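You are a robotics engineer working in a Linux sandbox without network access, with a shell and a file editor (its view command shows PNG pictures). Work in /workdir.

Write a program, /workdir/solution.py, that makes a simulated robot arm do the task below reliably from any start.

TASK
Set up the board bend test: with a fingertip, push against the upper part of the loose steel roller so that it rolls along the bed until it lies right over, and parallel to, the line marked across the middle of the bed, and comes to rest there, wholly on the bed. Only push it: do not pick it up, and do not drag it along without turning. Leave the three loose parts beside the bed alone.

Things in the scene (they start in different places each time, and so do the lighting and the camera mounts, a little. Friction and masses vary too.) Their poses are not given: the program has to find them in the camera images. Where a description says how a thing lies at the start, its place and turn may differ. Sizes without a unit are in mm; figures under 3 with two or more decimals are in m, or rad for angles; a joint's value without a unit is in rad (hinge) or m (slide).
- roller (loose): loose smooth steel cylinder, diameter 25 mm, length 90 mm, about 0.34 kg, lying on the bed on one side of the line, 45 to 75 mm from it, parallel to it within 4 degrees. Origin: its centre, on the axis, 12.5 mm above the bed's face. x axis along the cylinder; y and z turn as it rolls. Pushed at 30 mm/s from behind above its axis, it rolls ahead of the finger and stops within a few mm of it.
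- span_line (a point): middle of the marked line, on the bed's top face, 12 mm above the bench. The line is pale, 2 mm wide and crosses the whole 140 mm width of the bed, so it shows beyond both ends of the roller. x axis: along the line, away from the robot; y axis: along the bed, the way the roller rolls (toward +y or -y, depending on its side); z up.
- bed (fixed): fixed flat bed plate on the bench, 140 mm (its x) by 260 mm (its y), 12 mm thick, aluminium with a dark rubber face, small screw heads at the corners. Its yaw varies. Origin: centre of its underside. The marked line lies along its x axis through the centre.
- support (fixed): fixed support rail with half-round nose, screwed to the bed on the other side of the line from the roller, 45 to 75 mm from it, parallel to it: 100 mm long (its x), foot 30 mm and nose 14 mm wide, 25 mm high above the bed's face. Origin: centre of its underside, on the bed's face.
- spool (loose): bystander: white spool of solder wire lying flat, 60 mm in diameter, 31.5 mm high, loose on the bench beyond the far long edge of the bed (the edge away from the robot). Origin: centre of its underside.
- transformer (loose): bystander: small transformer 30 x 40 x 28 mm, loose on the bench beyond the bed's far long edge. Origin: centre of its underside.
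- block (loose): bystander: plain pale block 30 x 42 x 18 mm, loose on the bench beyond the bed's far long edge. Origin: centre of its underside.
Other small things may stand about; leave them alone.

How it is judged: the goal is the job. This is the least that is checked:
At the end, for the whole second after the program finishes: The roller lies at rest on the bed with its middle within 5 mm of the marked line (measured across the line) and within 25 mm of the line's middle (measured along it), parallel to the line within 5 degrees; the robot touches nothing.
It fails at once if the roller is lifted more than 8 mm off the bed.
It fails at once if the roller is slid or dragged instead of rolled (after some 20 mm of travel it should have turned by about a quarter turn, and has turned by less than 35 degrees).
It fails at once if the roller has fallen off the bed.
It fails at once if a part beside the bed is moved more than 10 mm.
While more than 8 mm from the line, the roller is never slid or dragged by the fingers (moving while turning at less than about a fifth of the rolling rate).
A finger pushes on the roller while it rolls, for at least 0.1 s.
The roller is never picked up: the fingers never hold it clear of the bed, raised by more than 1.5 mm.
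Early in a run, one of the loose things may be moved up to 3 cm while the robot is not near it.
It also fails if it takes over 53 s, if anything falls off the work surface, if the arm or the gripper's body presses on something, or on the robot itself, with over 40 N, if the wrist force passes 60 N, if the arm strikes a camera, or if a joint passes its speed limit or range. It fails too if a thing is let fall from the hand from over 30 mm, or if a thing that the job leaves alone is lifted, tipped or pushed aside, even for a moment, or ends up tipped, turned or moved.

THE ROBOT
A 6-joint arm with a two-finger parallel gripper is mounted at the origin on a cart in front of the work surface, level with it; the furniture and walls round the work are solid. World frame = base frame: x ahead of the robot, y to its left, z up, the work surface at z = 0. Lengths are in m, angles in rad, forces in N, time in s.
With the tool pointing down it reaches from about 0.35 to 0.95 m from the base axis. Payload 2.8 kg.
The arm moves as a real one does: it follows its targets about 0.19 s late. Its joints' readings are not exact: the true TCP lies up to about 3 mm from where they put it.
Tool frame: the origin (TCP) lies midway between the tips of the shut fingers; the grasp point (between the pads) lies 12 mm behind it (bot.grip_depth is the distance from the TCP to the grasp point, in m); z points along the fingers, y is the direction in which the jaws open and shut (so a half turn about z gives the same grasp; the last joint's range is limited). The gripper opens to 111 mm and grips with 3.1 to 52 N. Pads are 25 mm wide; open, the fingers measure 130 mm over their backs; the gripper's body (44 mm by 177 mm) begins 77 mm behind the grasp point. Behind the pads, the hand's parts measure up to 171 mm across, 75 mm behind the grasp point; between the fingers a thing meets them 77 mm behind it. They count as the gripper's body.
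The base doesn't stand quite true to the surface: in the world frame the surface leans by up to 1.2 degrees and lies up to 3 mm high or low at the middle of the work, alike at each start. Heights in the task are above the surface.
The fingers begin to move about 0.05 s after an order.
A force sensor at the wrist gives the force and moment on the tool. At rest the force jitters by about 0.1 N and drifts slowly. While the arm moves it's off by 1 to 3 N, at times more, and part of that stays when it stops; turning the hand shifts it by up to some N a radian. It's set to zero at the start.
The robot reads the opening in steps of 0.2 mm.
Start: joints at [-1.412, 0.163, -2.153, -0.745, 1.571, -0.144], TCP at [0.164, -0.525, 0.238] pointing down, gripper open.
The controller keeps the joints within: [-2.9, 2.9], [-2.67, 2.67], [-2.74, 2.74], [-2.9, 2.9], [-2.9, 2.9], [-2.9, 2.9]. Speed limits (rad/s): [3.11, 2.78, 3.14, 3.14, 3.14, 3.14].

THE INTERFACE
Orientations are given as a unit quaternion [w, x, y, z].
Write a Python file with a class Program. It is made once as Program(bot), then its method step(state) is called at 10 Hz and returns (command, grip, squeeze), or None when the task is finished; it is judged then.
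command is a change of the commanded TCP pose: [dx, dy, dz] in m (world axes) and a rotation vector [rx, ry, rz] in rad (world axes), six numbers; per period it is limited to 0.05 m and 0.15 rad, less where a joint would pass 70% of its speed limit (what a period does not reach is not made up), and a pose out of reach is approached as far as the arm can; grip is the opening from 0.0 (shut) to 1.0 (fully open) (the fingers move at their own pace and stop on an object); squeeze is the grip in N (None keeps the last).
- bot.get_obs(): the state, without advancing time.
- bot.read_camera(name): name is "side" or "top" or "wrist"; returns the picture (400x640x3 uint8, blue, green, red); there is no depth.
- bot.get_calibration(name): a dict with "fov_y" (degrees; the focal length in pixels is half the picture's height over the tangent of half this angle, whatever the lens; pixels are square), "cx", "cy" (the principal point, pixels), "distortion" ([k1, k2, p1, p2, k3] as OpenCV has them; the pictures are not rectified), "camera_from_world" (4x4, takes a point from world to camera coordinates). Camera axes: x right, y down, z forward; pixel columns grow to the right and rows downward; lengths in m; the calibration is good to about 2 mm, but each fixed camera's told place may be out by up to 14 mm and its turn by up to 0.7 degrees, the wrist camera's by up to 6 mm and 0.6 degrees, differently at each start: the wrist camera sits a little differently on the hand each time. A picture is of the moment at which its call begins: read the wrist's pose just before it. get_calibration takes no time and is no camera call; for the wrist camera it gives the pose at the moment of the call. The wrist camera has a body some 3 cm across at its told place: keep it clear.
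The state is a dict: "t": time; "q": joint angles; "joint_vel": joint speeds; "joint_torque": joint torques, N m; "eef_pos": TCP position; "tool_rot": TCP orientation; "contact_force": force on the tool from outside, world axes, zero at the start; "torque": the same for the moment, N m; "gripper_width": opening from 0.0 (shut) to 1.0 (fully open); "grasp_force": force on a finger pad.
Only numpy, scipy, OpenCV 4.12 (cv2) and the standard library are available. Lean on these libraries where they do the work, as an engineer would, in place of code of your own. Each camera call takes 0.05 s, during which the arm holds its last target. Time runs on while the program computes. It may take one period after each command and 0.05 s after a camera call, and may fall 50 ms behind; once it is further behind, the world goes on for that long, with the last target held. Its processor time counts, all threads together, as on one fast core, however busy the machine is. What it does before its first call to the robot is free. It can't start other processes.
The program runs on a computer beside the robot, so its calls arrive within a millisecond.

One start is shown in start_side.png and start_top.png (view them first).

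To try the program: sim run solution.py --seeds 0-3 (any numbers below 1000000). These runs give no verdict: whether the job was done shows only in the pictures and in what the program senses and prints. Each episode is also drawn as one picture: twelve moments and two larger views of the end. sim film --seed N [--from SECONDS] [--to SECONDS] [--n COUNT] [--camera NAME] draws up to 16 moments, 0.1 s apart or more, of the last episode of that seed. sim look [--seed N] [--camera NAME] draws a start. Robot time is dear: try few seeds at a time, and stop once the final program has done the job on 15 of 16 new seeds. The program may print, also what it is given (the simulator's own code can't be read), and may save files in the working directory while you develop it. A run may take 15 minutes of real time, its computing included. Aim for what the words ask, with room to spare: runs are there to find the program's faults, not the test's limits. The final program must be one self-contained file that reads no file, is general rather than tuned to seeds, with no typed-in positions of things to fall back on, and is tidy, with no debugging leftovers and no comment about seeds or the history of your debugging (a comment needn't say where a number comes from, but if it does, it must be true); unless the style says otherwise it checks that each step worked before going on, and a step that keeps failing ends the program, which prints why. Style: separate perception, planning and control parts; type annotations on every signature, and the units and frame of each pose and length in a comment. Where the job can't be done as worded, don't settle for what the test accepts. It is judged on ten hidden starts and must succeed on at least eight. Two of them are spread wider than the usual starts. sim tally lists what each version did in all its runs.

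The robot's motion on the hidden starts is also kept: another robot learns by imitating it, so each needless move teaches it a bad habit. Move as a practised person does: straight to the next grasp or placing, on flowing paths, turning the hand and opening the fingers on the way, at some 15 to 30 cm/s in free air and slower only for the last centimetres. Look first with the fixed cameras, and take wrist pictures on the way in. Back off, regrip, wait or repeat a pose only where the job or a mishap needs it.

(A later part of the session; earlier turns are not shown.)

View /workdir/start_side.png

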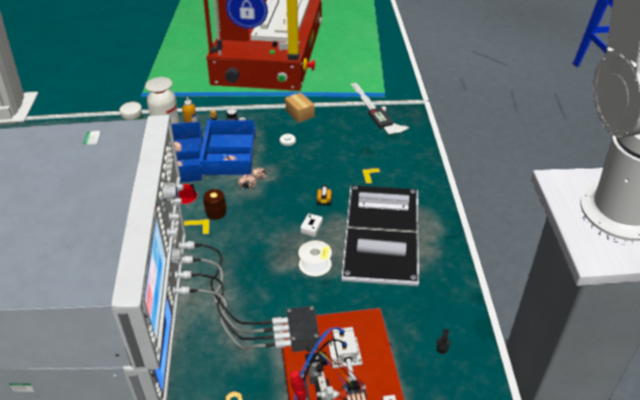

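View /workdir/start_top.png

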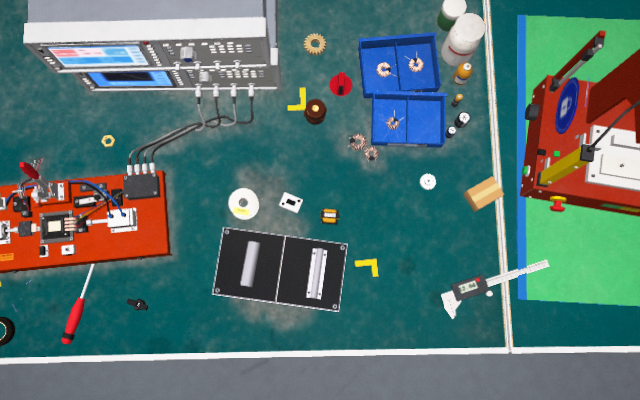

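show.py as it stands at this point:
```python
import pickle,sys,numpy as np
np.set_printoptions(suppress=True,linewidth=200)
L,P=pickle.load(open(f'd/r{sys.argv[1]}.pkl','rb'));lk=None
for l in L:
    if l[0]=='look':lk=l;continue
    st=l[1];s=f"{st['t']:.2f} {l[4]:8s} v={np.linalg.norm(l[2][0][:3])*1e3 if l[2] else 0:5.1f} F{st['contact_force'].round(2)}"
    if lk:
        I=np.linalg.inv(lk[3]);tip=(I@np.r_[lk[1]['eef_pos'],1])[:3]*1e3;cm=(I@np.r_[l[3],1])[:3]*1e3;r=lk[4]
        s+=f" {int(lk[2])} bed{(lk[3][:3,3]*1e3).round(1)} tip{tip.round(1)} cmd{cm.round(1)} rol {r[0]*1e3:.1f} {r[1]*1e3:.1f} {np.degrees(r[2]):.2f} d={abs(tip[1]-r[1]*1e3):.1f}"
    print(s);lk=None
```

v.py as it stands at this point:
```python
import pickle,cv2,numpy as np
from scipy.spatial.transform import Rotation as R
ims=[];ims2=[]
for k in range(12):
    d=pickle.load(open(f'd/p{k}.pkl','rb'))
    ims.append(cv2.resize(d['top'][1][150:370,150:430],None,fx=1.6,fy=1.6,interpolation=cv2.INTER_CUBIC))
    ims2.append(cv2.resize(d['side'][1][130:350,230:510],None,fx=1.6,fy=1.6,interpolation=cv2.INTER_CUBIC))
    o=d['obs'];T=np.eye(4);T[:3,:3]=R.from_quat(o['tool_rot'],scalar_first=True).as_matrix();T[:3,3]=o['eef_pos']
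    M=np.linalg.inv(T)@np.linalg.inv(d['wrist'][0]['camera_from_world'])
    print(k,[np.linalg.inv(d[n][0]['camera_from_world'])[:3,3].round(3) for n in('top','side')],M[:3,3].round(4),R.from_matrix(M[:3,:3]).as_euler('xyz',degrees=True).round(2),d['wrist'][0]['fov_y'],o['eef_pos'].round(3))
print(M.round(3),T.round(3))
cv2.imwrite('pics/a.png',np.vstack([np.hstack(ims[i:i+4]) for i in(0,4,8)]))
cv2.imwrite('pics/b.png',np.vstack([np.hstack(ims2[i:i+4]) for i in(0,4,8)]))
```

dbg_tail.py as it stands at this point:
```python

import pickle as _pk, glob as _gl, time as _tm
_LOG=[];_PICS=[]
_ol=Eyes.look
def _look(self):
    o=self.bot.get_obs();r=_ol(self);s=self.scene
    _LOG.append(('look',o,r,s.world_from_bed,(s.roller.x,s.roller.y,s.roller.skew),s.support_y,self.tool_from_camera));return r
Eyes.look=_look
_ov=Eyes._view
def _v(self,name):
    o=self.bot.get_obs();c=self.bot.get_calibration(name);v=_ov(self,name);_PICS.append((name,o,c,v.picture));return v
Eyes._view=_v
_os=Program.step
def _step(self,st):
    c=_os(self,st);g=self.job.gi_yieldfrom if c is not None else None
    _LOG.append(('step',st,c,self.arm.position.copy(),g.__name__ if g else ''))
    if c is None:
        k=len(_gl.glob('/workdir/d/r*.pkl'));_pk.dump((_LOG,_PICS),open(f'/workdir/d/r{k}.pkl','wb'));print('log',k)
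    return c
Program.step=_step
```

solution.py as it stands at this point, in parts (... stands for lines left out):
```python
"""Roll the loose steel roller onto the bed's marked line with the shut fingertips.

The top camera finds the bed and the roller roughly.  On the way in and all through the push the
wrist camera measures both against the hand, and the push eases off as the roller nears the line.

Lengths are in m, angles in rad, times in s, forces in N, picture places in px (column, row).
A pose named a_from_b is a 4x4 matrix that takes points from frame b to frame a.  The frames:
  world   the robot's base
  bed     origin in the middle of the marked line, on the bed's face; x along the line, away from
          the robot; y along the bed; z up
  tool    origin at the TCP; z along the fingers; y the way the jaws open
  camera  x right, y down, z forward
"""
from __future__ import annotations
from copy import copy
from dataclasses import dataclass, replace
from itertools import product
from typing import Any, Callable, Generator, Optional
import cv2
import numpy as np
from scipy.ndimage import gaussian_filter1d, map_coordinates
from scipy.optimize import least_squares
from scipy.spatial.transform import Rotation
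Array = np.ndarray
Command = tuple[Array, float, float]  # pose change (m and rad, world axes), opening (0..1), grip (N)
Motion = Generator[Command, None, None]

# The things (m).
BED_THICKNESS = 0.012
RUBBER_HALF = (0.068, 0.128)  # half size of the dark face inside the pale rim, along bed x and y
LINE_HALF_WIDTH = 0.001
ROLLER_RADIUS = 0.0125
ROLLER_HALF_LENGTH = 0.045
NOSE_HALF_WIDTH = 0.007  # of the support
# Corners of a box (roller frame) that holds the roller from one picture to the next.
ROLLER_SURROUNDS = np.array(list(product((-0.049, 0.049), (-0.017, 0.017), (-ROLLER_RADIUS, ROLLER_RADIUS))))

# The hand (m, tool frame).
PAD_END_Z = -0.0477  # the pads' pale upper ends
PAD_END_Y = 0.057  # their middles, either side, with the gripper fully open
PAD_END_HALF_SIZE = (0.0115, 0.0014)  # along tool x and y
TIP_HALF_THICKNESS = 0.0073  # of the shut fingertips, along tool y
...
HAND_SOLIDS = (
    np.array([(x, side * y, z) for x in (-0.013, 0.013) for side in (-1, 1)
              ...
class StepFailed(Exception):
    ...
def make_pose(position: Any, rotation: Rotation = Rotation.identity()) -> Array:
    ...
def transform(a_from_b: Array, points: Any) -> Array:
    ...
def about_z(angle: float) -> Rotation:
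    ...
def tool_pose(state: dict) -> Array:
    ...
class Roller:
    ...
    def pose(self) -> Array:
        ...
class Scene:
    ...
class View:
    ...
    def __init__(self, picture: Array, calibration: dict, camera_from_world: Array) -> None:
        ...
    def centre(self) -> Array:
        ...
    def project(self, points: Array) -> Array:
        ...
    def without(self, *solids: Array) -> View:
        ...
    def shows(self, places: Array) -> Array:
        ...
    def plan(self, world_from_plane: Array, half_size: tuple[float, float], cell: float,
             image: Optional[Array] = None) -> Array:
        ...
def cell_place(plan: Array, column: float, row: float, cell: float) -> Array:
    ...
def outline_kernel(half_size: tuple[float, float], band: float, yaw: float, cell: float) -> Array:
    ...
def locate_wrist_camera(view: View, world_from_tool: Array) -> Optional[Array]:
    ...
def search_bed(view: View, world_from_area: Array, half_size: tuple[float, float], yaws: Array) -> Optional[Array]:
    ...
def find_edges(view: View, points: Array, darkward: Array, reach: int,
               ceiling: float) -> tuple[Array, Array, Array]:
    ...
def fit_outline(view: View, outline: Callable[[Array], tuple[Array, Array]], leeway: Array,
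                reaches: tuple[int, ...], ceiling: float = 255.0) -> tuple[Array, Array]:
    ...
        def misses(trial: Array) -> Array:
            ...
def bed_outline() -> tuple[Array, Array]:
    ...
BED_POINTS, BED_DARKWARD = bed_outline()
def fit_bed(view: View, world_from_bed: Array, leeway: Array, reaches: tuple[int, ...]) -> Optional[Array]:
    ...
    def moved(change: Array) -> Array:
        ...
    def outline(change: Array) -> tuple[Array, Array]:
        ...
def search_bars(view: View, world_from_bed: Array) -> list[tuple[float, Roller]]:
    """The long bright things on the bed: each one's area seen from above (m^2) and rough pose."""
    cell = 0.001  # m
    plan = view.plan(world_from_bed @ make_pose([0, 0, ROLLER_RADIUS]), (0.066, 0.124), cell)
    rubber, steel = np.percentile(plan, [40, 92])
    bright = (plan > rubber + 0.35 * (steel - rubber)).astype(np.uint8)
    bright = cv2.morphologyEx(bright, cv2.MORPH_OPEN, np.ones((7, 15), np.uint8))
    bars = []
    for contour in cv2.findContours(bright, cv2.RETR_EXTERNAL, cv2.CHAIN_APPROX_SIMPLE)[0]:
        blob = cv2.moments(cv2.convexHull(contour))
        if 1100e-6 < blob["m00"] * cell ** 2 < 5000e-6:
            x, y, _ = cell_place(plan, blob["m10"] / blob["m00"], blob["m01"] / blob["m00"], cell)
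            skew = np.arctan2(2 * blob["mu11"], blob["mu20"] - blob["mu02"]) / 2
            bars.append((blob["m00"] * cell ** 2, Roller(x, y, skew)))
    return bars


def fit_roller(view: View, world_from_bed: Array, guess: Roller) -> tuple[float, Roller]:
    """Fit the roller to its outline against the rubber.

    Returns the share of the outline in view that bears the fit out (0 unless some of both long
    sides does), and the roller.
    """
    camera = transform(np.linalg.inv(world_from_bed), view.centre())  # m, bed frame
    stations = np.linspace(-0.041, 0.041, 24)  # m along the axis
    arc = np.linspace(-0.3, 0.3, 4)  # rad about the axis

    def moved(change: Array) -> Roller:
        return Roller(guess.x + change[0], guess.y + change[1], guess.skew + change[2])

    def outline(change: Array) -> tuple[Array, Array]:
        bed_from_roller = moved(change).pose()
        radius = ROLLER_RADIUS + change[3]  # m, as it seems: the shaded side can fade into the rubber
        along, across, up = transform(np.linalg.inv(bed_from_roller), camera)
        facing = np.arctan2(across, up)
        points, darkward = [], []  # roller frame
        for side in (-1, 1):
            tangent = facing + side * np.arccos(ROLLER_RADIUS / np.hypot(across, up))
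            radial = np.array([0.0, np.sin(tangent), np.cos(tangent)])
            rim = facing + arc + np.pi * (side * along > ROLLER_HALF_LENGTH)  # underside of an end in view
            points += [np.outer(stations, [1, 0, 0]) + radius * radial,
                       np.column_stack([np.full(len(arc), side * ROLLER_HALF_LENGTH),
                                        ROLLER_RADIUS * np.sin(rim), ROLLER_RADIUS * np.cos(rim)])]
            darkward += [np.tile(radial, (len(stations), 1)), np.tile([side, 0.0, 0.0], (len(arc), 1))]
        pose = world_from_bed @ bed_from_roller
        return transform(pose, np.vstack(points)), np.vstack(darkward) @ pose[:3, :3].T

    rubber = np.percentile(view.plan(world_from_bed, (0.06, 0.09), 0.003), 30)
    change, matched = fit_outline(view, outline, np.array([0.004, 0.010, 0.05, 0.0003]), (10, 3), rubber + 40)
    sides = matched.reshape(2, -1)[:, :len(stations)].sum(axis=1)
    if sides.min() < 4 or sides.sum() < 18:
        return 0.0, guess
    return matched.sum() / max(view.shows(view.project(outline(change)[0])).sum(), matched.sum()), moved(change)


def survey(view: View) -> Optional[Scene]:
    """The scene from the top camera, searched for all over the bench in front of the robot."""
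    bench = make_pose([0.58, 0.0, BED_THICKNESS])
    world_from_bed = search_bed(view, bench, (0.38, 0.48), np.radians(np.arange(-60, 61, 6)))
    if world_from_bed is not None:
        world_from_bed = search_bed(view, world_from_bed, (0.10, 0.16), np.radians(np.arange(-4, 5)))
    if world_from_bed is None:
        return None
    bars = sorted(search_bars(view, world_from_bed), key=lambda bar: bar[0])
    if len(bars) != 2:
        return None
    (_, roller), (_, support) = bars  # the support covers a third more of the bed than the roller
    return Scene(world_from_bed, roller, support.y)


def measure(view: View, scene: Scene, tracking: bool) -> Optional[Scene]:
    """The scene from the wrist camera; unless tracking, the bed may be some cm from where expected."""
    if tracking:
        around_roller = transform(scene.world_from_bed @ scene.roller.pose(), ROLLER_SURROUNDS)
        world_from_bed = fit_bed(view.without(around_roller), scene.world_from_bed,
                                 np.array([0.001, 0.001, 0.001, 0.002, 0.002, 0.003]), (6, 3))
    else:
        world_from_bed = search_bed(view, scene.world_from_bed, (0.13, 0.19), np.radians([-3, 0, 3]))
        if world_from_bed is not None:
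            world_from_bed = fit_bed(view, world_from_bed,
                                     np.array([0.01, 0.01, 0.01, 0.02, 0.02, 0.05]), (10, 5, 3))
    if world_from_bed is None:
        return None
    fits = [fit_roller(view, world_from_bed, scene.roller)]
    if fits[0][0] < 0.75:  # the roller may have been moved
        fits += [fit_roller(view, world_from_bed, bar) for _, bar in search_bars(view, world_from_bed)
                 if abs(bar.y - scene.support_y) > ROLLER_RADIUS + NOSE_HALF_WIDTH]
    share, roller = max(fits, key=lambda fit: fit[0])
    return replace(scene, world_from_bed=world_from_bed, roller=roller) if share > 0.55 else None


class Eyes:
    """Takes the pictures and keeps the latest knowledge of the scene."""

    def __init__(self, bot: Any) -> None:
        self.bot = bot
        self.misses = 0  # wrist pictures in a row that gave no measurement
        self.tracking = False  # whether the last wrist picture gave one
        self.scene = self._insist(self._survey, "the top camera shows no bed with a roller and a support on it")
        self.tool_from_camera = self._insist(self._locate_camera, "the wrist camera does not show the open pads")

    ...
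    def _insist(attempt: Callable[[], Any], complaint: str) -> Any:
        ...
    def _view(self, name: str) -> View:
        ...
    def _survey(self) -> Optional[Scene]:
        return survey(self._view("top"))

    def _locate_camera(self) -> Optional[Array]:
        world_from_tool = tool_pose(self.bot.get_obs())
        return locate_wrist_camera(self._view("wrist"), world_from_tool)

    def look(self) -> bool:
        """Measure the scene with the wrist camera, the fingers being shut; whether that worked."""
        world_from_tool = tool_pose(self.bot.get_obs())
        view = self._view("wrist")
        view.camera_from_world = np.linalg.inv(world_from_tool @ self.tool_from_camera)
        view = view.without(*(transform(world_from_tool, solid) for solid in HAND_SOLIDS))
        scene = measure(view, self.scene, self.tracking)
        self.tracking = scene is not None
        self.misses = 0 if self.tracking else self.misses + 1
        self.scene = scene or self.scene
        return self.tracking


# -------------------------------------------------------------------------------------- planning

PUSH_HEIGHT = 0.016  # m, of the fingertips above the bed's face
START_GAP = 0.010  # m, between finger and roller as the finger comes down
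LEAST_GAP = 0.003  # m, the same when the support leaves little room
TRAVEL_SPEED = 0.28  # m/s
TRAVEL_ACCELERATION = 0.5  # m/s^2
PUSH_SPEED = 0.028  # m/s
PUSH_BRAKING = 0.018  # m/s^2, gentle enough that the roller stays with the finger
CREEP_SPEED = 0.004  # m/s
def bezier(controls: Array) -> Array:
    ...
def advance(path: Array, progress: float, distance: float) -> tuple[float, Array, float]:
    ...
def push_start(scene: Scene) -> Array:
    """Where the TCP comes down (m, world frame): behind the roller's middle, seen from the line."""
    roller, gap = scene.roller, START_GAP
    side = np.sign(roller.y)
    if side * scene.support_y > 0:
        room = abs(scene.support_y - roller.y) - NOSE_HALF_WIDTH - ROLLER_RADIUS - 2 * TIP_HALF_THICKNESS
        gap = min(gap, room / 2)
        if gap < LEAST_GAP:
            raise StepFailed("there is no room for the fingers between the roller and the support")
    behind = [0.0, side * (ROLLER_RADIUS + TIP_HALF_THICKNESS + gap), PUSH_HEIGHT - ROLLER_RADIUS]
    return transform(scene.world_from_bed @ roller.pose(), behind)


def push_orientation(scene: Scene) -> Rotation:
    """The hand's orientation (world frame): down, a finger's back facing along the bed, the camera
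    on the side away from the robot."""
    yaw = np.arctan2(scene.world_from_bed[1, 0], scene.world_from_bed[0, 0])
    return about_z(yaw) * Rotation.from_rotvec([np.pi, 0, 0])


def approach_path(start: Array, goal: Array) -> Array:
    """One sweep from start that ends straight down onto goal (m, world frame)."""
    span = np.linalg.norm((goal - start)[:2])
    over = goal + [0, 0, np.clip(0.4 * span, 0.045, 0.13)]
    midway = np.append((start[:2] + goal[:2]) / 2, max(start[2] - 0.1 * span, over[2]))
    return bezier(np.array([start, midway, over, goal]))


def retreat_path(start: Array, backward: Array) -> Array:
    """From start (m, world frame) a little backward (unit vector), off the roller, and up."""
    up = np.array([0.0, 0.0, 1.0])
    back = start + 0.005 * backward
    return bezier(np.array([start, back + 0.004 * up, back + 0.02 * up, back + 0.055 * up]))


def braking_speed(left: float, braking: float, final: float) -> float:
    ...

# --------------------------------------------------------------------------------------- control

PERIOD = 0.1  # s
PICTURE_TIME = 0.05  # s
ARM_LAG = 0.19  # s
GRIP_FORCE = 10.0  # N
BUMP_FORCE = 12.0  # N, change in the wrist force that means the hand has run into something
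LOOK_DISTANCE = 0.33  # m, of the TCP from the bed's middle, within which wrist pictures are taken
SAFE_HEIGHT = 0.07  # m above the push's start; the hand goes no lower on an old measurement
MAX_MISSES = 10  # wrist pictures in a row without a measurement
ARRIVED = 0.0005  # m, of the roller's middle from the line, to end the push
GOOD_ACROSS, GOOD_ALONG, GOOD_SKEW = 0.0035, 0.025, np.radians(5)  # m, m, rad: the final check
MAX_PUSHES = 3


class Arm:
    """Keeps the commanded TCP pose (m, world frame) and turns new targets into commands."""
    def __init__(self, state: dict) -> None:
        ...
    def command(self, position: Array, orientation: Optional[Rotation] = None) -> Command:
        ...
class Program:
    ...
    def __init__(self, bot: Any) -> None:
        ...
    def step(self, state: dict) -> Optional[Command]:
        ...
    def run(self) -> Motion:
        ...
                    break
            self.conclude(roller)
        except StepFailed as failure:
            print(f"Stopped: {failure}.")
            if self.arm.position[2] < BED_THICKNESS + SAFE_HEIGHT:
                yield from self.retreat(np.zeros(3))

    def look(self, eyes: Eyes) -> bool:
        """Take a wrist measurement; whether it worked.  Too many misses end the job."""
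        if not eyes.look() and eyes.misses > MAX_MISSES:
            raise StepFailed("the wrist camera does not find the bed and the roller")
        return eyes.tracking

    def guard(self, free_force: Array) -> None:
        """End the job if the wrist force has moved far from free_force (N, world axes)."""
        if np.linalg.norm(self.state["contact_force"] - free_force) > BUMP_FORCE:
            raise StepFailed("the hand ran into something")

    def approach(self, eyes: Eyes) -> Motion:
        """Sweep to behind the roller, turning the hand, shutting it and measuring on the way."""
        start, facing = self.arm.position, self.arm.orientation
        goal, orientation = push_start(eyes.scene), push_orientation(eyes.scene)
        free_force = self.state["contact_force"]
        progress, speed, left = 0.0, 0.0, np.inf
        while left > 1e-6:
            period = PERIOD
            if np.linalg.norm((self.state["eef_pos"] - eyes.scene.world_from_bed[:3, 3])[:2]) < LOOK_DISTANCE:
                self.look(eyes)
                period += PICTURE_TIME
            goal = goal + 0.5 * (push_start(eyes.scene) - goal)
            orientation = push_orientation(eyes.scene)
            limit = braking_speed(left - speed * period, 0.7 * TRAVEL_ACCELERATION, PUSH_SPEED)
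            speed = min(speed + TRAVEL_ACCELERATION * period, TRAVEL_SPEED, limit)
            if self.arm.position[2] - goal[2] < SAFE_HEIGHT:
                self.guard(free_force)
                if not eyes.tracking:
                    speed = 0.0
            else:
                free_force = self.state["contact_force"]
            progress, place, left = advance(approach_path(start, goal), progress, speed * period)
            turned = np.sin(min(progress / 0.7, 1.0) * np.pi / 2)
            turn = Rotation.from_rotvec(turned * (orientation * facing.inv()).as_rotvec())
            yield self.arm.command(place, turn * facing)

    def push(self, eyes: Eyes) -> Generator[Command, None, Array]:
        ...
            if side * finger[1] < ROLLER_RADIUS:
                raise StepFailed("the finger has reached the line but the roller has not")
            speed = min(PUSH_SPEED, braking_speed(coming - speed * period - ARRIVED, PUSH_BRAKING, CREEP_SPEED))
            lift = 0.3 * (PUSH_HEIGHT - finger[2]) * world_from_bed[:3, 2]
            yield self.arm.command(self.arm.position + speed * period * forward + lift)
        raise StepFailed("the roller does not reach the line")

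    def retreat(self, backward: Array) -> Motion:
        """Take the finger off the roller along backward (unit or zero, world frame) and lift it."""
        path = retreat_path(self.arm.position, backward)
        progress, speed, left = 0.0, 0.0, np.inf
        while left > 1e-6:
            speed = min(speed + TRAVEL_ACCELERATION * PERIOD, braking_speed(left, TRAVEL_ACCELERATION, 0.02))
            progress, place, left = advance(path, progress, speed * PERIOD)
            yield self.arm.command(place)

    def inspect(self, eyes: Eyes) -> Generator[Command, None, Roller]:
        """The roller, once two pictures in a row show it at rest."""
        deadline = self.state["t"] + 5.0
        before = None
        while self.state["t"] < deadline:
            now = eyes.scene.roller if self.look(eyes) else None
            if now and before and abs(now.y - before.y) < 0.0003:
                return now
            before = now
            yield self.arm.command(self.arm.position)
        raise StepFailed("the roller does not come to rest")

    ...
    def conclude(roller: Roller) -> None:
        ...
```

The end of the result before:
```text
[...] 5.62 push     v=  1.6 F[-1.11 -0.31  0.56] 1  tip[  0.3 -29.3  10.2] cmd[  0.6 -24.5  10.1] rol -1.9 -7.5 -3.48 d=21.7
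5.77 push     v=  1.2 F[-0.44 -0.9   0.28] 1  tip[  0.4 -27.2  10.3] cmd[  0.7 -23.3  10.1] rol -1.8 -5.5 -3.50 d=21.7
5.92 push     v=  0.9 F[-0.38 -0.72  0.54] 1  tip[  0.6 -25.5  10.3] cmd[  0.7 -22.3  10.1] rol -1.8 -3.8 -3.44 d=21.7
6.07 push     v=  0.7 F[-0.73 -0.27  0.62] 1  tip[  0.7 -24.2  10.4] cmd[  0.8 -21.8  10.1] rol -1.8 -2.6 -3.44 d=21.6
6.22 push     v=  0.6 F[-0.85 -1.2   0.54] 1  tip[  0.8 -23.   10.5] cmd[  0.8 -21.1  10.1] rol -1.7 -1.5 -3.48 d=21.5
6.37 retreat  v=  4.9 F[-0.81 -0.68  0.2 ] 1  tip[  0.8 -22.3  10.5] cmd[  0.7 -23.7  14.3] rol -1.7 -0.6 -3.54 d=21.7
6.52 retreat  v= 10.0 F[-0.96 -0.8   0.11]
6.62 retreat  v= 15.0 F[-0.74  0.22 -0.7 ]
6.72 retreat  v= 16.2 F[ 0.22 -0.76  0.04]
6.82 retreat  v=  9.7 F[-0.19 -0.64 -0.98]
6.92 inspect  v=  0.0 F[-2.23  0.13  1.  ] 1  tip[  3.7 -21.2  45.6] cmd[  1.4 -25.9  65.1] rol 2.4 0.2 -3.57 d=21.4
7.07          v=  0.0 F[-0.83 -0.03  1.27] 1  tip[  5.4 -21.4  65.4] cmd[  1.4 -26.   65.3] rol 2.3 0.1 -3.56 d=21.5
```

```bash
cd /workdir; python3 - <<'E'
s=open('solution.py').read()
def rep(a,b):
    global s
    assert s.count(a)==1,a
    s=s.replace(a,b)
def span(a,b,new):
    global s
    i=s.index(a);j=s.index(b,i);s=s[:i]+new+s[j:]
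rep('''wrist camera measures both against the hand, and the push eases off as the roller nears the line.
''','''wrist camera measures both against the hand, and the push eases off as the roller nears the line.
The hand leans over the roller, so that the flat back of a fingertip meets it above its axis at an
angle that does not depend on the hand's height; much higher up, friction would stop it turning.
''')
rep("NOSE_HALF_WIDTH = 0.007  # of the support","SUPPORT_HALF_WIDTH = 0.015  # of its foot")
rep("each one's area seen from above (m^2) and rough pose","each one's girth seen from above (m) and rough pose")
span("    bright = (plan > rubber","def fit_roller",'''    bright = (plan > rubber + 0.3 * (steel - rubber)).astype(np.uint8)
    bright = cv2.morphologyEx(bright, cv2.MORPH_CLOSE, np.ones((5, 1), np.uint8))
    bright = cv2.morphologyEx(bright, cv2.MORPH_OPEN, np.ones((7, 15), np.uint8))
    bars = []
    for contour in cv2.findContours(bright, cv2.RETR_EXTERNAL, cv2.CHAIN_APPROX_SIMPLE)[0]:
        hull = cv2.convexHull(contour)
        blob = cv2.moments(hull)
        if 1100e-6 < blob["m00"] * cell ** 2 < 5000e-6:
            x, y, _ = cell_place(plan, blob["m10"] / blob["m00"], blob["m01"] / blob["m00"], cell)
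            skew = np.arctan2(2 * blob["mu11"], blob["mu20"] - blob["mu02"]) / 2
            bars.append((cv2.arcLength(hull, True) * cell, Roller(x, y, skew)))
    return bars


''')
rep("# the support covers a third more of the bed than the roller","# the support is both longer and wider than the roller")
rep('''def measure(view: View, scene: Scene, tracking: bool) -> Optional[Scene]:
    """The scene from the wrist camera; unless tracking, the bed may be some cm from where expected."""
''','''def measure(view: View, scene: Scene, tracking: bool, pushing: bool) -> Optional[Scene]:
    """The scene from the wrist camera.

    Unless tracking, the bed may be some cm from where it is expected; unless also pushing, so may
    the roller.
    """
''')
rep("    if fits[0][0] < 0.75:  # the roller may have been moved","    if fits[0][0] < 0.75 and not (tracking and pushing):")
rep("ROLLER_RADIUS + NOSE_HALF_WIDTH]","SUPPORT_HALF_WIDTH + ROLLER_RADIUS / 2]")
rep("self.tracking = False  # whether the last wrist picture gave one","self.tracking = False  # whether one of the last three gave one")
span("    def look(self) -> bool:","# ------",'''    def look(self, pushed_to: Optional[float] = None) -> bool:
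        """Measure the scene with the wrist camera, the fingers being shut; whether that worked.

        pushed_to (m, bed y) is where the finger should have brought the roller by now.
        """
        if pushed_to is not None:
            self.scene = replace(self.scene, roller=replace(self.scene.roller, y=pushed_to))
        world_from_tool = tool_pose(self.bot.get_obs())
        view = self._view("wrist")
        view.camera_from_world = np.linalg.inv(world_from_tool @ self.tool_from_camera)
        view = view.without(*(transform(world_from_tool, solid) for solid in HAND_SOLIDS))
        scene = measure(view, self.scene, self.tracking, pushed_to is not None)
        if scene is not None:
            self.scene, self.misses, self.tracking = scene, 0, True
            return True
        self.misses += 1
        self.tracking = self.tracking and self.misses < 3
        if self.misses > MAX_MISSES:
            raise StepFailed("the wrist camera does not find the bed and the roller")
        return False


''')
rep('''class Eyes:''','''MAX_MISSES = 12  # wrist pictures in a row without a measurement


class Eyes:''')
rep("MAX_MISSES = 10  # wrist pictures in a row without a measurement\n","")
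span("PUSH_HEIGHT = ","LEAST_GAP",'''LEAN = np.radians(10)  # rad; with the finger's taper it touches some 13 degrees above the roller's axis
PUSH_HEIGHT = 0.008  # m, of the TCP above the bed's face, so that the tip's edge is below that touch
CONTACT_DISTANCE = 0.0213  # m, from the TCP to the roller's axis along the bed, while they touch
START_GAP = 0.009  # m, between finger and roller as the finger comes down
''')
rep("room = abs(scene.support_y - roller.y) - NOSE_HALF_WIDTH - ROLLER_RADIUS - 2 * TIP_HALF_THICKNESS","room = abs(scene.support_y - roller.y) - SUPPORT_HALF_WIDTH - CONTACT_DISTANCE - TIP_HALF_THICKNESS")
rep("side * (ROLLER_RADIUS + TIP_HALF_THICKNESS + gap)","side * (CONTACT_DISTANCE + gap)")
span('''    """The hand's orientation (world''',"def approach_path",'''    """The hand's orientation (world frame): down and leaning toward the line, a finger's back
    facing the roller, the camera on the side away from the robot."""
    yaw = np.arctan2(scene.world_from_bed[1, 0], scene.world_from_bed[0, 0])
    return about_z(yaw) * Rotation.from_rotvec([np.pi + np.sign(scene.roller.y) * LEAN, 0, 0])


''')
rep("BUMP_FORCE = 12.0  # N, change in the wrist force that means the hand has run into something\n","BUMP_FORCE = 10.0  # N, change in the wrist force that means the hand has run into something\nJAM_FORCE = 5.0  # N, the same in the slow push; rolling takes about 1 N\n")
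span("    def look(self, eyes","    def approach",'''    def guard(self, free_force: Array, limit: float, complaint: str) -> None:
        """End the job if the wrist force is over limit (N) away from free_force (N, world axes)."""
        if np.linalg.norm(self.state["contact_force"] - free_force) > limit:
            raise StepFailed(complaint)

''')
span("        goal, orientation = push_start","    def retreat",'''        goal = push_start(eyes.scene)
        free_force = self.state["contact_force"]
        progress, speed, left = 0.0, 0.0, np.inf
        while left > 0.001:
            period = PERIOD
            if np.linalg.norm((self.state["eef_pos"] - eyes.scene.world_from_bed[:3, 3])[:2]) < LOOK_DISTANCE:
                eyes.look()
                period += PICTURE_TIME
            goal = goal + 0.5 * (push_start(eyes.scene) - goal)
            limit = braking_speed(left - speed * period, 0.7 * TRAVEL_ACCELERATION, PUSH_SPEED)
            speed = min(speed + TRAVEL_ACCELERATION * period, TRAVEL_SPEED, limit)
            if self.arm.position[2] - goal[2] < SAFE_HEIGHT:
                self.guard(free_force, BUMP_FORCE, "the hand ran into something on its way down")
                if not eyes.tracking:
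                    speed = 0.0
            else:
                free_force = self.state["contact_force"]
            progress, place, left = advance(approach_path(start, goal), progress, speed * period)
            turned = np.sin(min(progress / 0.7, 1.0) * np.pi / 2)
            turn = Rotation.from_rotvec(turned * (push_orientation(eyes.scene) * facing.inv()).as_rotvec())
            yield self.arm.command(place, turn * facing)

    def push(self, eyes: Eyes) -> Generator[Command, None, Array]:
        """Roll the roller to the line, easing off.  Returns the way back (unit, world frame)."""
        period = PERIOD + PICTURE_TIME
        side = np.sign(eyes.scene.roller.y)
        forward = -side * (eyes.scene.world_from_bed @ eyes.scene.roller.pose())[:3, 1]
        free_force, deadline = self.state["contact_force"], self.state["t"] + 12.0
        speed = PUSH_SPEED
        while self.state["t"] < deadline:
            self.guard(free_force, JAM_FORCE, "the roller does not roll freely")
            bed_from_world = np.linalg.inv(eyes.scene.world_from_bed)
            finger_left = side * transform(bed_from_world, self.state["eef_pos"])[1] - CONTACT_DISTANCE
            if finger_left < -0.006:
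                raise StepFailed("the finger has gone all the way but the roller has not")
            eyes.look(pushed_to=side * min(side * eyes.scene.roller.y, finger_left))
            left = side * eyes.scene.roller.y - speed * ARM_LAG  # m, once the arm has caught up
            if left < ARRIVED:
                return -forward
            speed = min(PUSH_SPEED, braking_speed(left - speed * period - ARRIVED, PUSH_BRAKING, CREEP_SPEED))
            rise = 0.3 * (PUSH_HEIGHT - transform(bed_from_world, self.arm.position)[2])
            yield self.arm.command(self.arm.position + speed * period * forward + [0.0, 0.0, rise])
        raise StepFailed("the roller does not reach the line")

''')
rep("if self.look(eyes) else None","if eyes.look() else None")
rep("        while left > 1e-6:\n            speed = min(speed + TRAVEL_ACCELERATION * PERIOD","        while left > 0.001:\n            speed = min(speed + TRAVEL_ACCELERATION * PERIOD")
open('solution.py','w').write(s)
E
sed -i 's/def _look(self):/def _look(self,*a,**k):/;s/r=_ol(self)/r=_ol(self,*a,**k)/' dbg_tail.py
python3 - <<'E'
import pickle
from solution import *
for k in range(12):
    d=pickle.load(open(f'd/p{k}.pkl','rb'));c,im=d['top'];v=View(im,c,c['camera_from_world']);s=survey(v)
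    b=[round(g*1e3) for g,_ in search_bars(v,s.world_from_bed)]
    im=im.copy();cv2.fillConvexPoly(im,cv2.convexHull(v.project(transform(s.world_from_bed,BED_POINTS*1.1)).astype(np.int32)),(95,95,10))
    print(k,b,'false bed when painted out:',search_bed(View(im,c,c['camera_from_world']),make_pose([.58,0,.012]),(.38,.48),np.radians(np.arange(-60,61,6))) is not None)
E
cat solution.py dbg_tail.py | sed 's/behind = \[0.0,/behind = [-0.032,/' > dev.py; sim run dev.py --seeds 0-0
cat solution.py dbg_tail.py > dev.py; sim run dev.py --seeds 2-5
```

```text
0 [261, 225] false bed when painted out: True
1 [257, 224] false bed when painted out: False
2 [259, 224] false bed when painted out: True
3 [261, 227] false bed when painted out: True
4 [258, 224] false bed when painted out: False
5 [223, 257] false bed when painted out: True
6 [223, 258] false bed when painted out: True
7 [260, 226] false bed when painted out: True
8 [226, 260] false bed when painted out: False
9 [226, 259] false bed when painted out: True
10 [225, 258] false bed when painted out: True
11 [258, 224] false bed when painted out: False
seed 0: ran (8.27 s, 0.07 s of it while the program computed)
  peaks (forces smoothed over 0.04 s; joint_speed as a share of its limit): {'wrist_N': 1.27, 'joint_speed': 0.21}
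  printed:
    Done: the roller lies +0.2 mm across the line and +2.7 mm along it, at -3.5 degrees to it.
    log 8
seed 0 drawn, picture: /workdir/pics/film_23_0.png
1 run
seed 2: ran (8.25 s, 0.05 s of it while the program computed)
  peaks (forces smoothed over 0.04 s; joint_speed as a share of its limit): {'wrist_N': 0.91, 'joint_speed': 0.2}
  printed:
    Done: the roller lies -0.3 mm across the line and +1.6 mm along it, at -2.6 degrees to it.
    log 12
seed 3: ran (8.61 s, 0.06 s of it while the program computed)
  peaks (forces smoothed over 0.04 s; joint_speed as a share of its limit): {'wrist_N': 1.08, 'joint_speed': 0.26}
  printed:
    Done: the roller lies -0.3 mm across the line and -0.7 mm along it, at +0.1 degrees to it.
    log 10
seed 4: ran (8.6 s, 0.05 s of it while the program computed)
  peaks (forces smoothed over 0.04 s; joint_speed as a share of its limit): {'wrist_N': 0.93, 'joint_speed': 0.21}
  printed:
    Done: the roller lies -0.2 mm across the line and -0.4 mm along it, at -0.3 degrees to it.
    log 9
seed 5: ran (9.71 s, 0.06 s of it while the program computed)
  peaks (forces smoothed over 0.04 s; joint_speed as a share of its limit): {'wrist_N': 1.58, 'joint_speed': 0.25}
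  printed:
    Done: the roller lies +0.0 mm across the line and -12.6 mm along it, at -1.9 degrees to it.
    log 11
seed 2 drawn, picture: /workdir/pics/film_27_2.png
seed 3 drawn, picture: /workdir/pics/film_27_3.png
seed 4 drawn, picture: /workdir/pics/film_27_4.png
seed 5 drawn, picture: /workdir/pics/film_27_5.png
4 run
```

```bash
cd /workdir; cat > roll.py <<'E'
import pickle,sys
from solution import *
from scipy.ndimage import gaussian_filter1d as G
def roll(n):
    L,P=pickle.load(open(f'd/r{n}.pkl','rb'));K=[l for l in L if l[0]=='look'];P=P[-len(K):]
    ang=np.radians(np.arange(-45,45.1,.5));rows=[];ys=[]
    for k,p in zip(K,P):
        W=tool_pose(k[1]);tip=transform(np.linalg.inv(k[3]),W[:3,3])
        if tip[2]>.016 or not k[2]:continue
        v=View(p[3],p[2],np.linalg.inv(W@k[6]));r=Roller(*k[4]);xs=np.linspace(.02,.036,24)
        pts=np.array([[x,.0125*np.sin(a),.0125*np.cos(a)] for a in ang for x in xs]);u=v.project(transform(k[3]@r.pose(),pts))
        g=map_coordinates(p[3].astype(float).mean(2),(u[:,1],u[:,0]),order=1).reshape(len(ang),-1).mean(1)
        rows.append(g);ys.append(r.y)
    A=np.array(rows);A=A-G(A,12,axis=1,mode='nearest');A-=np.median(A,0);A=A[:,12:-12]
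    sc={}
    for ratio in np.arange(-.4,1.6,.05):
        c=[]
        for i in range(len(A)-1):
            dy=ys[i+1]-ys[i]
            if abs(dy)<.0015:continue
            sh=np.degrees(ratio*dy/.0125)*2;x=np.arange(A.shape[1]);ok=(x+sh>=0)&(x+sh<=x[-1])
            c.append(np.corrcoef(A[i][ok],np.interp(x+sh,x,A[i+1])[ok])[0,1])
        sc[round(ratio,2)]=np.mean(c)
    b=max(sc,key=sc.get);return b,round(sc[b],2),round(sc[0],2)
if __name__=='__main__':
    for n in sys.argv[1:]:print(n,'turn/rolling rate, corr, corr if sliding:',*roll(n))
E
python3 roll.py 7 8 9 10 11 12; python3 show.py 11 | tail -n +18 | sed 's/bed\[[^]]*\]//'
python3 - <<'E'
import pickle
from solution import *
for k in range(12):
    d=pickle.load(open(f'd/p{k}.pkl','rb'));c,im=d['top'];v=View(im,c,c['camera_from_world']);s=survey(v);o=[]
    for paint in(0,1):
        im=im.copy()
        if paint:cv2.fillConvexPoly(im,cv2.convexHull(v.project(transform(s.world_from_bed,BED_POINTS*1.1)).astype(np.int32)),[int(x) for x in np.median(im[150:330,200:420].reshape(-1,3),0)])
        w=View(im,c,c['camera_from_world']);pl=w.plan(make_pose([.58,0,.012]),(.38,.48),.005,cv2.GaussianBlur(w.brightness,(0,0),1.));dk=1-np.minimum(pl/np.float32(np.percentile(pl,65)),1)
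        o.append(max((round(m[1],2),m[3]) for m in[cv2.minMaxLoc(cv2.filter2D(dk,-1,outline_kernel(RUBBER_HALF,.015,y,.005))) for y in np.radians(np.arange(-60,61,6))]))
    print(o)
E
```

View /workdir/pics/film_27_5.png

```text
7 turn/rolling rate, corr, corr if sliding: 1.0 0.57 -0.3
8 turn/rolling rate, corr, corr if sliding: 0.95 0.53 -0.2
9 turn/rolling rate, corr, corr if sliding: 0.95 0.6 -0.26
10 turn/rolling rate, corr, corr if sliding: 1.0 0.56 -0.3
11 turn/rolling rate, corr, corr if sliding: 1.0 0.68 -0.17
12 turn/rolling rate, corr, corr if sliding: 1.0 0.62 -0.16
1.96 approach v= 41.9 F[-1.02 -0.97  1.59] 1  tip[-104.1 -203.4  173.6] cmd[ -76.1 -110.   146.9] rol -7.1 75.6 -1.45 d=279.0
2.11 approach v= 42.0 F[ 1.13 -0.49 -0.2 ] 1  tip[ -91.1 -165.3  164.4] cmd[-63.2 -71.5 136.3] rol -7.1 75.6 -1.74 d=240.9
2.26 approach v= 42.0 F[-1.43 -1.27 -0.63] 1  tip[ -78.1 -126.8  154.8] cmd[-50.6 -33.3 124.3] rol -7.1 75.5 -1.68 d=202.2
2.41 approach v= 41.9 F[-2.11 -3.31 -0.53] 1  tip[-65.7 -88.  144.2] cmd[-38.2   4.2 110.2] rol -7.1 75.4 -1.99 d=163.4
2.56 approach v= 42.0 F[ 0.84 -1.85 -0.95] 1  tip[-57.5 -48.6 130.5] cmd[-26.2  40.6  93. ] rol -7.0 75.5 -1.91 d=124.0
2.71 approach v= 34.1 F[0.48 0.33 0.33] 1  tip[-44.7 -11.7 117.7] cmd[-17.4  67.8  74.9] rol -7.3 75.5 -1.91 d=87.2
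2.86 approach v= 27.2 F[-1.36 -0.09 -0.78] 1  tip[-32.5  24.7 102. ] cmd[-11.6  87.1  56.3] rol -7.7 75.4 -1.88 d=50.6
3.01 approach v= 20.3 F[ 0.72 -1.77 -0.11] 1  tip[-23.2  55.4  83.9] cmd[-8.4 98.2 39.2] rol -7.9 75.2 -1.93 d=19.9
3.16 approach v= 14.2 F[ 0.19 -2.51  0.94] 1  tip[-16.6  77.9  65.7] cmd[ -7.1 103.1  25.9] rol -7.9 75.1 -1.93 d=2.8
3.31 approach v=  8.6 F[-0.56 -0.5   1.78] 1  tip[-12.7  92.3  48.1] cmd[ -6.8 104.7  17.1] rol -7.8 75.1 -1.85 d=17.2
3.46 approach v=  4.9 F[-1.88 -0.66 -0.56] 1  tip[-10.9  99.8  33.4] cmd[ -6.7 105.2  12. ] rol -7.8 75.1 -1.82 d=24.7
3.61 approach v=  4.0 F[-0.67  0.26  0.16] 1  tip[ -9.4 103.1  23.2] cmd[ -6.8 105.3   7.9] rol -7.8 75.1 -1.90 d=27.9
3.76 push     v=  4.2 F[-0.04 -0.86 -0.24] 1  tip[ -7.7 104.2  15.9] cmd[ -6.9 101.1   7.9] rol -7.8 75.1 -1.86 d=29.1
3.91 push     v=  4.2 F[ 0.09 -0.14 -0.52] 1  tip[ -7.2 104.5  10.7] cmd[-7.1 96.8  7.9] rol -7.8 75.1 -1.89 d=29.4
4.06 push     v=  4.2 F[ 0.11 -0.05  0.66] 1  tip[ -7.6 104.5   8.9] cmd[-7.2 92.6  7.9] rol -7.8 75.1 -1.90 d=29.4
4.21 push     v=  4.2 F[ 0.52 -0.4   0.43] 1  tip[ -5.7 100.8   9.4] cmd[-7.4 88.4  8. ] rol -7.8 75.1 -1.88 d=25.7
4.36 push     v=  4.2 F[1.27 1.27 1.97] 1  tip[-4.4 95.1  9.5] cmd[-7.5 84.2  8.1] rol -8.0 74.3 -1.92 d=20.8
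4.51 push     v=  4.2 F[-0.38  0.77  0.59] 1  tip[-6.5 89.8  8.4] cmd[-7.7 80.   8. ] rol -7.9 68.7 -1.91 d=21.1
4.66 push     v=  4.2 F[0.85 0.23 0.27] 1  tip[-7.2 85.2  8.1] cmd[-7.9 75.8  8.1] rol -8.1 63.9 -1.94 d=21.3
4.81 push     v=  4.2 F[-0.36  0.24 -0.39] 1  tip[-8.  80.9  7.7] cmd[-8.  71.5  8.1] rol -8.3 59.5 -1.88 d=21.4
4.96 push     v=  4.2 F[-0.49  0.65  0.1 ] 1  tip[-8.5 76.6  7.3] cmd[-8.1 67.3  8.1] rol -8.4 55.1 -1.85 d=21.5
5.11 push     v=  4.2 F[0.44 0.97 0.26] 1  tip[-8.8 72.4  7.2] cmd[-8.3 63.1  8.1] rol -8.6 50.8 -1.83 d=21.5
5.26 push     v=  4.2 F[ 0.57 -0.19  0.26] 1  tip[-8.3 68.2  8.3] cmd[-8.4 58.9  8.2] rol -8.7 46.9 -1.89 d=21.3
5.41 push     v=  4.2 F[0.76 0.65 0.  ] 1  tip[-8.2 64.2  8.7] cmd[-8.6 54.7  8.1] rol -8.8 43.0 -1.88 d=21.2
5.56 push     v=  4.2 F[ 0.91 -0.07  0.01] 1  tip[-8.4 60.   8.7] cmd[-8.8 50.4  8.1] rol -9.0 38.8 -1.88 d=21.2
5.71 push     v=  4.2 F[ 0.34 -0.01  0.99] 1  tip[-8.5 55.7  8.8] cmd[-8.9 46.2  8.1] rol -9.1 34.6 -1.94 d=21.2
5.86 push     v=  4.1 F[ 0.08 -0.24  1.28] 1  tip[-8.6 51.5  8.7] cmd[-9.1 42.2  8.1] rol -9.2 30.3 -1.90 d=21.2
6.01 push     v=  3.7 F[ 0.34 -0.02  0.25] 1  tip[-8.8 47.3  8.7] cmd[-9.2 38.4  8.1] rol -9.3 26.2 -1.93 d=21.1
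6.16 push     v=  3.3 F[0.37 0.15 0.47] 1  tip[-8.9 43.2  8.7] cmd[-9.3 35.1  8. ] rol -9.4 22.1 -1.95 d=21.1
6.31 push     v=  2.9 F[-0.32  0.21 -0.3 ] 1  tip[-9.  39.4  8.7] cmd[-9.4 32.2  8.1] rol -9.6 18.2 -1.93 d=21.2
6.46 push     v=  2.2 F[ 0.48  0.32 -0.15] 1  tip[-9.1 35.9  8.6] cmd[-9.6 29.9  7.9] rol -9.7 12.9 -0.03 d=23.0
6.61 push     v=  2.3 F[ 0.24  0.12 -0.36] 1  tip[-9.2 32.9  8.7] cmd[-9.7 27.6  7.9] rol -12.9 11.8 -1.90 d=21.1
6.76 push     v=  1.8 F[ 0.   -0.85  0.11] 1  tip[-9.2 30.3  8.7] cmd[-9.7 25.7  7.9] rol -12.9 9.3 -1.94 d=21.0
6.91 push     v=  1.5 F[ 0.23  0.12 -0.19] 1  tip[-9.2 28.   8.7] cmd[-9.8 24.2  7.9] rol -13.0 7.0 -1.90 d=21.0
7.06 push     v=  1.1 F[-0.08  0.16  0.24] 1  tip[-9.2 26.1  8.8] cmd[-9.9 23.   7.9] rol -13.1 5.1 -1.92 d=20.9
7.21 push     v=  0.8 F[-0.46  0.07  0.25] 1  tip[-9.2 24.4  8.9] cmd[-9.9 22.2  7.9] rol -13.1 3.5 -1.97 d=20.9
7.36 push     v=  0.6 F[-0.03  0.05  0.21] 1  tip[-9.1 23.1  9. ] cmd[-9.9 21.6  7.9] rol -13.1 2.3 -1.99 d=20.8
7.51 push     v=  0.6 F[0.04 0.06 0.21] 1  tip[-9.1 22.2  9. ] cmd[-9.9 21.   7.9] rol -13.1 1.3 -1.92 d=20.9
7.66 retreat  v=  4.9 F[-0.02  0.02  0.04] 1  tip[-9.1 21.5  9.2] cmd[-9.7 23.6 12.2] rol -13.1 0.7 -1.93 d=20.9
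7.81 retreat  v= 10.0 F[-0.04 -0.15 -0.05]
7.91 retreat  v= 15.0 F[ 0.72 -0.79 -0.51]
8.01 retreat  v= 16.2 F[ 0.81  0.26 -0.85]
8.11 retreat  v=  9.7 F[ 1.23 -1.25 -1.02]
8.21 inspect  v=  0.0 F[-0.   -0.32 -0.47] 1  tip[-8.5 21.6 41.3] cmd[-8.7 25.9 63.5] rol -12.8 0.0 -1.92 d=21.6
8.36          v=  0.0 F[ 1.1  -0.09  0.89] 1  tip[-5.5 21.8 62.1] cmd[-8.7 26.  63.7] rol -12.6 0.0 -1.92 d=21.8
[(0.37, (78, 91)), (0.27, (0, 92))]
[(0.37, (65, 110)), (0.11, (42, 41))]
[(0.37, (47, 86)), (0.17, (0, 91))]
[(0.42, (72, 81)), (0.25, (0, 95))]
[(0.36, (62, 81)), (0.14, (42, 40))]
[(0.35, (55, 95)), (0.24, (3, 91))]
[(0.33, (49, 83)), (0.15, (3, 92))]
[(0.39, (74, 107)), (0.25, (0, 92))]
[(0.39, (70, 105)), (0.12, (44, 35))]
[(0.41, (67, 91)), (0.2, (0, 97))]
[(0.35, (55, 75)), (0.15, (41, 37))]
[(0.34, (63, 91)), (0.11, (2, 95))]
```

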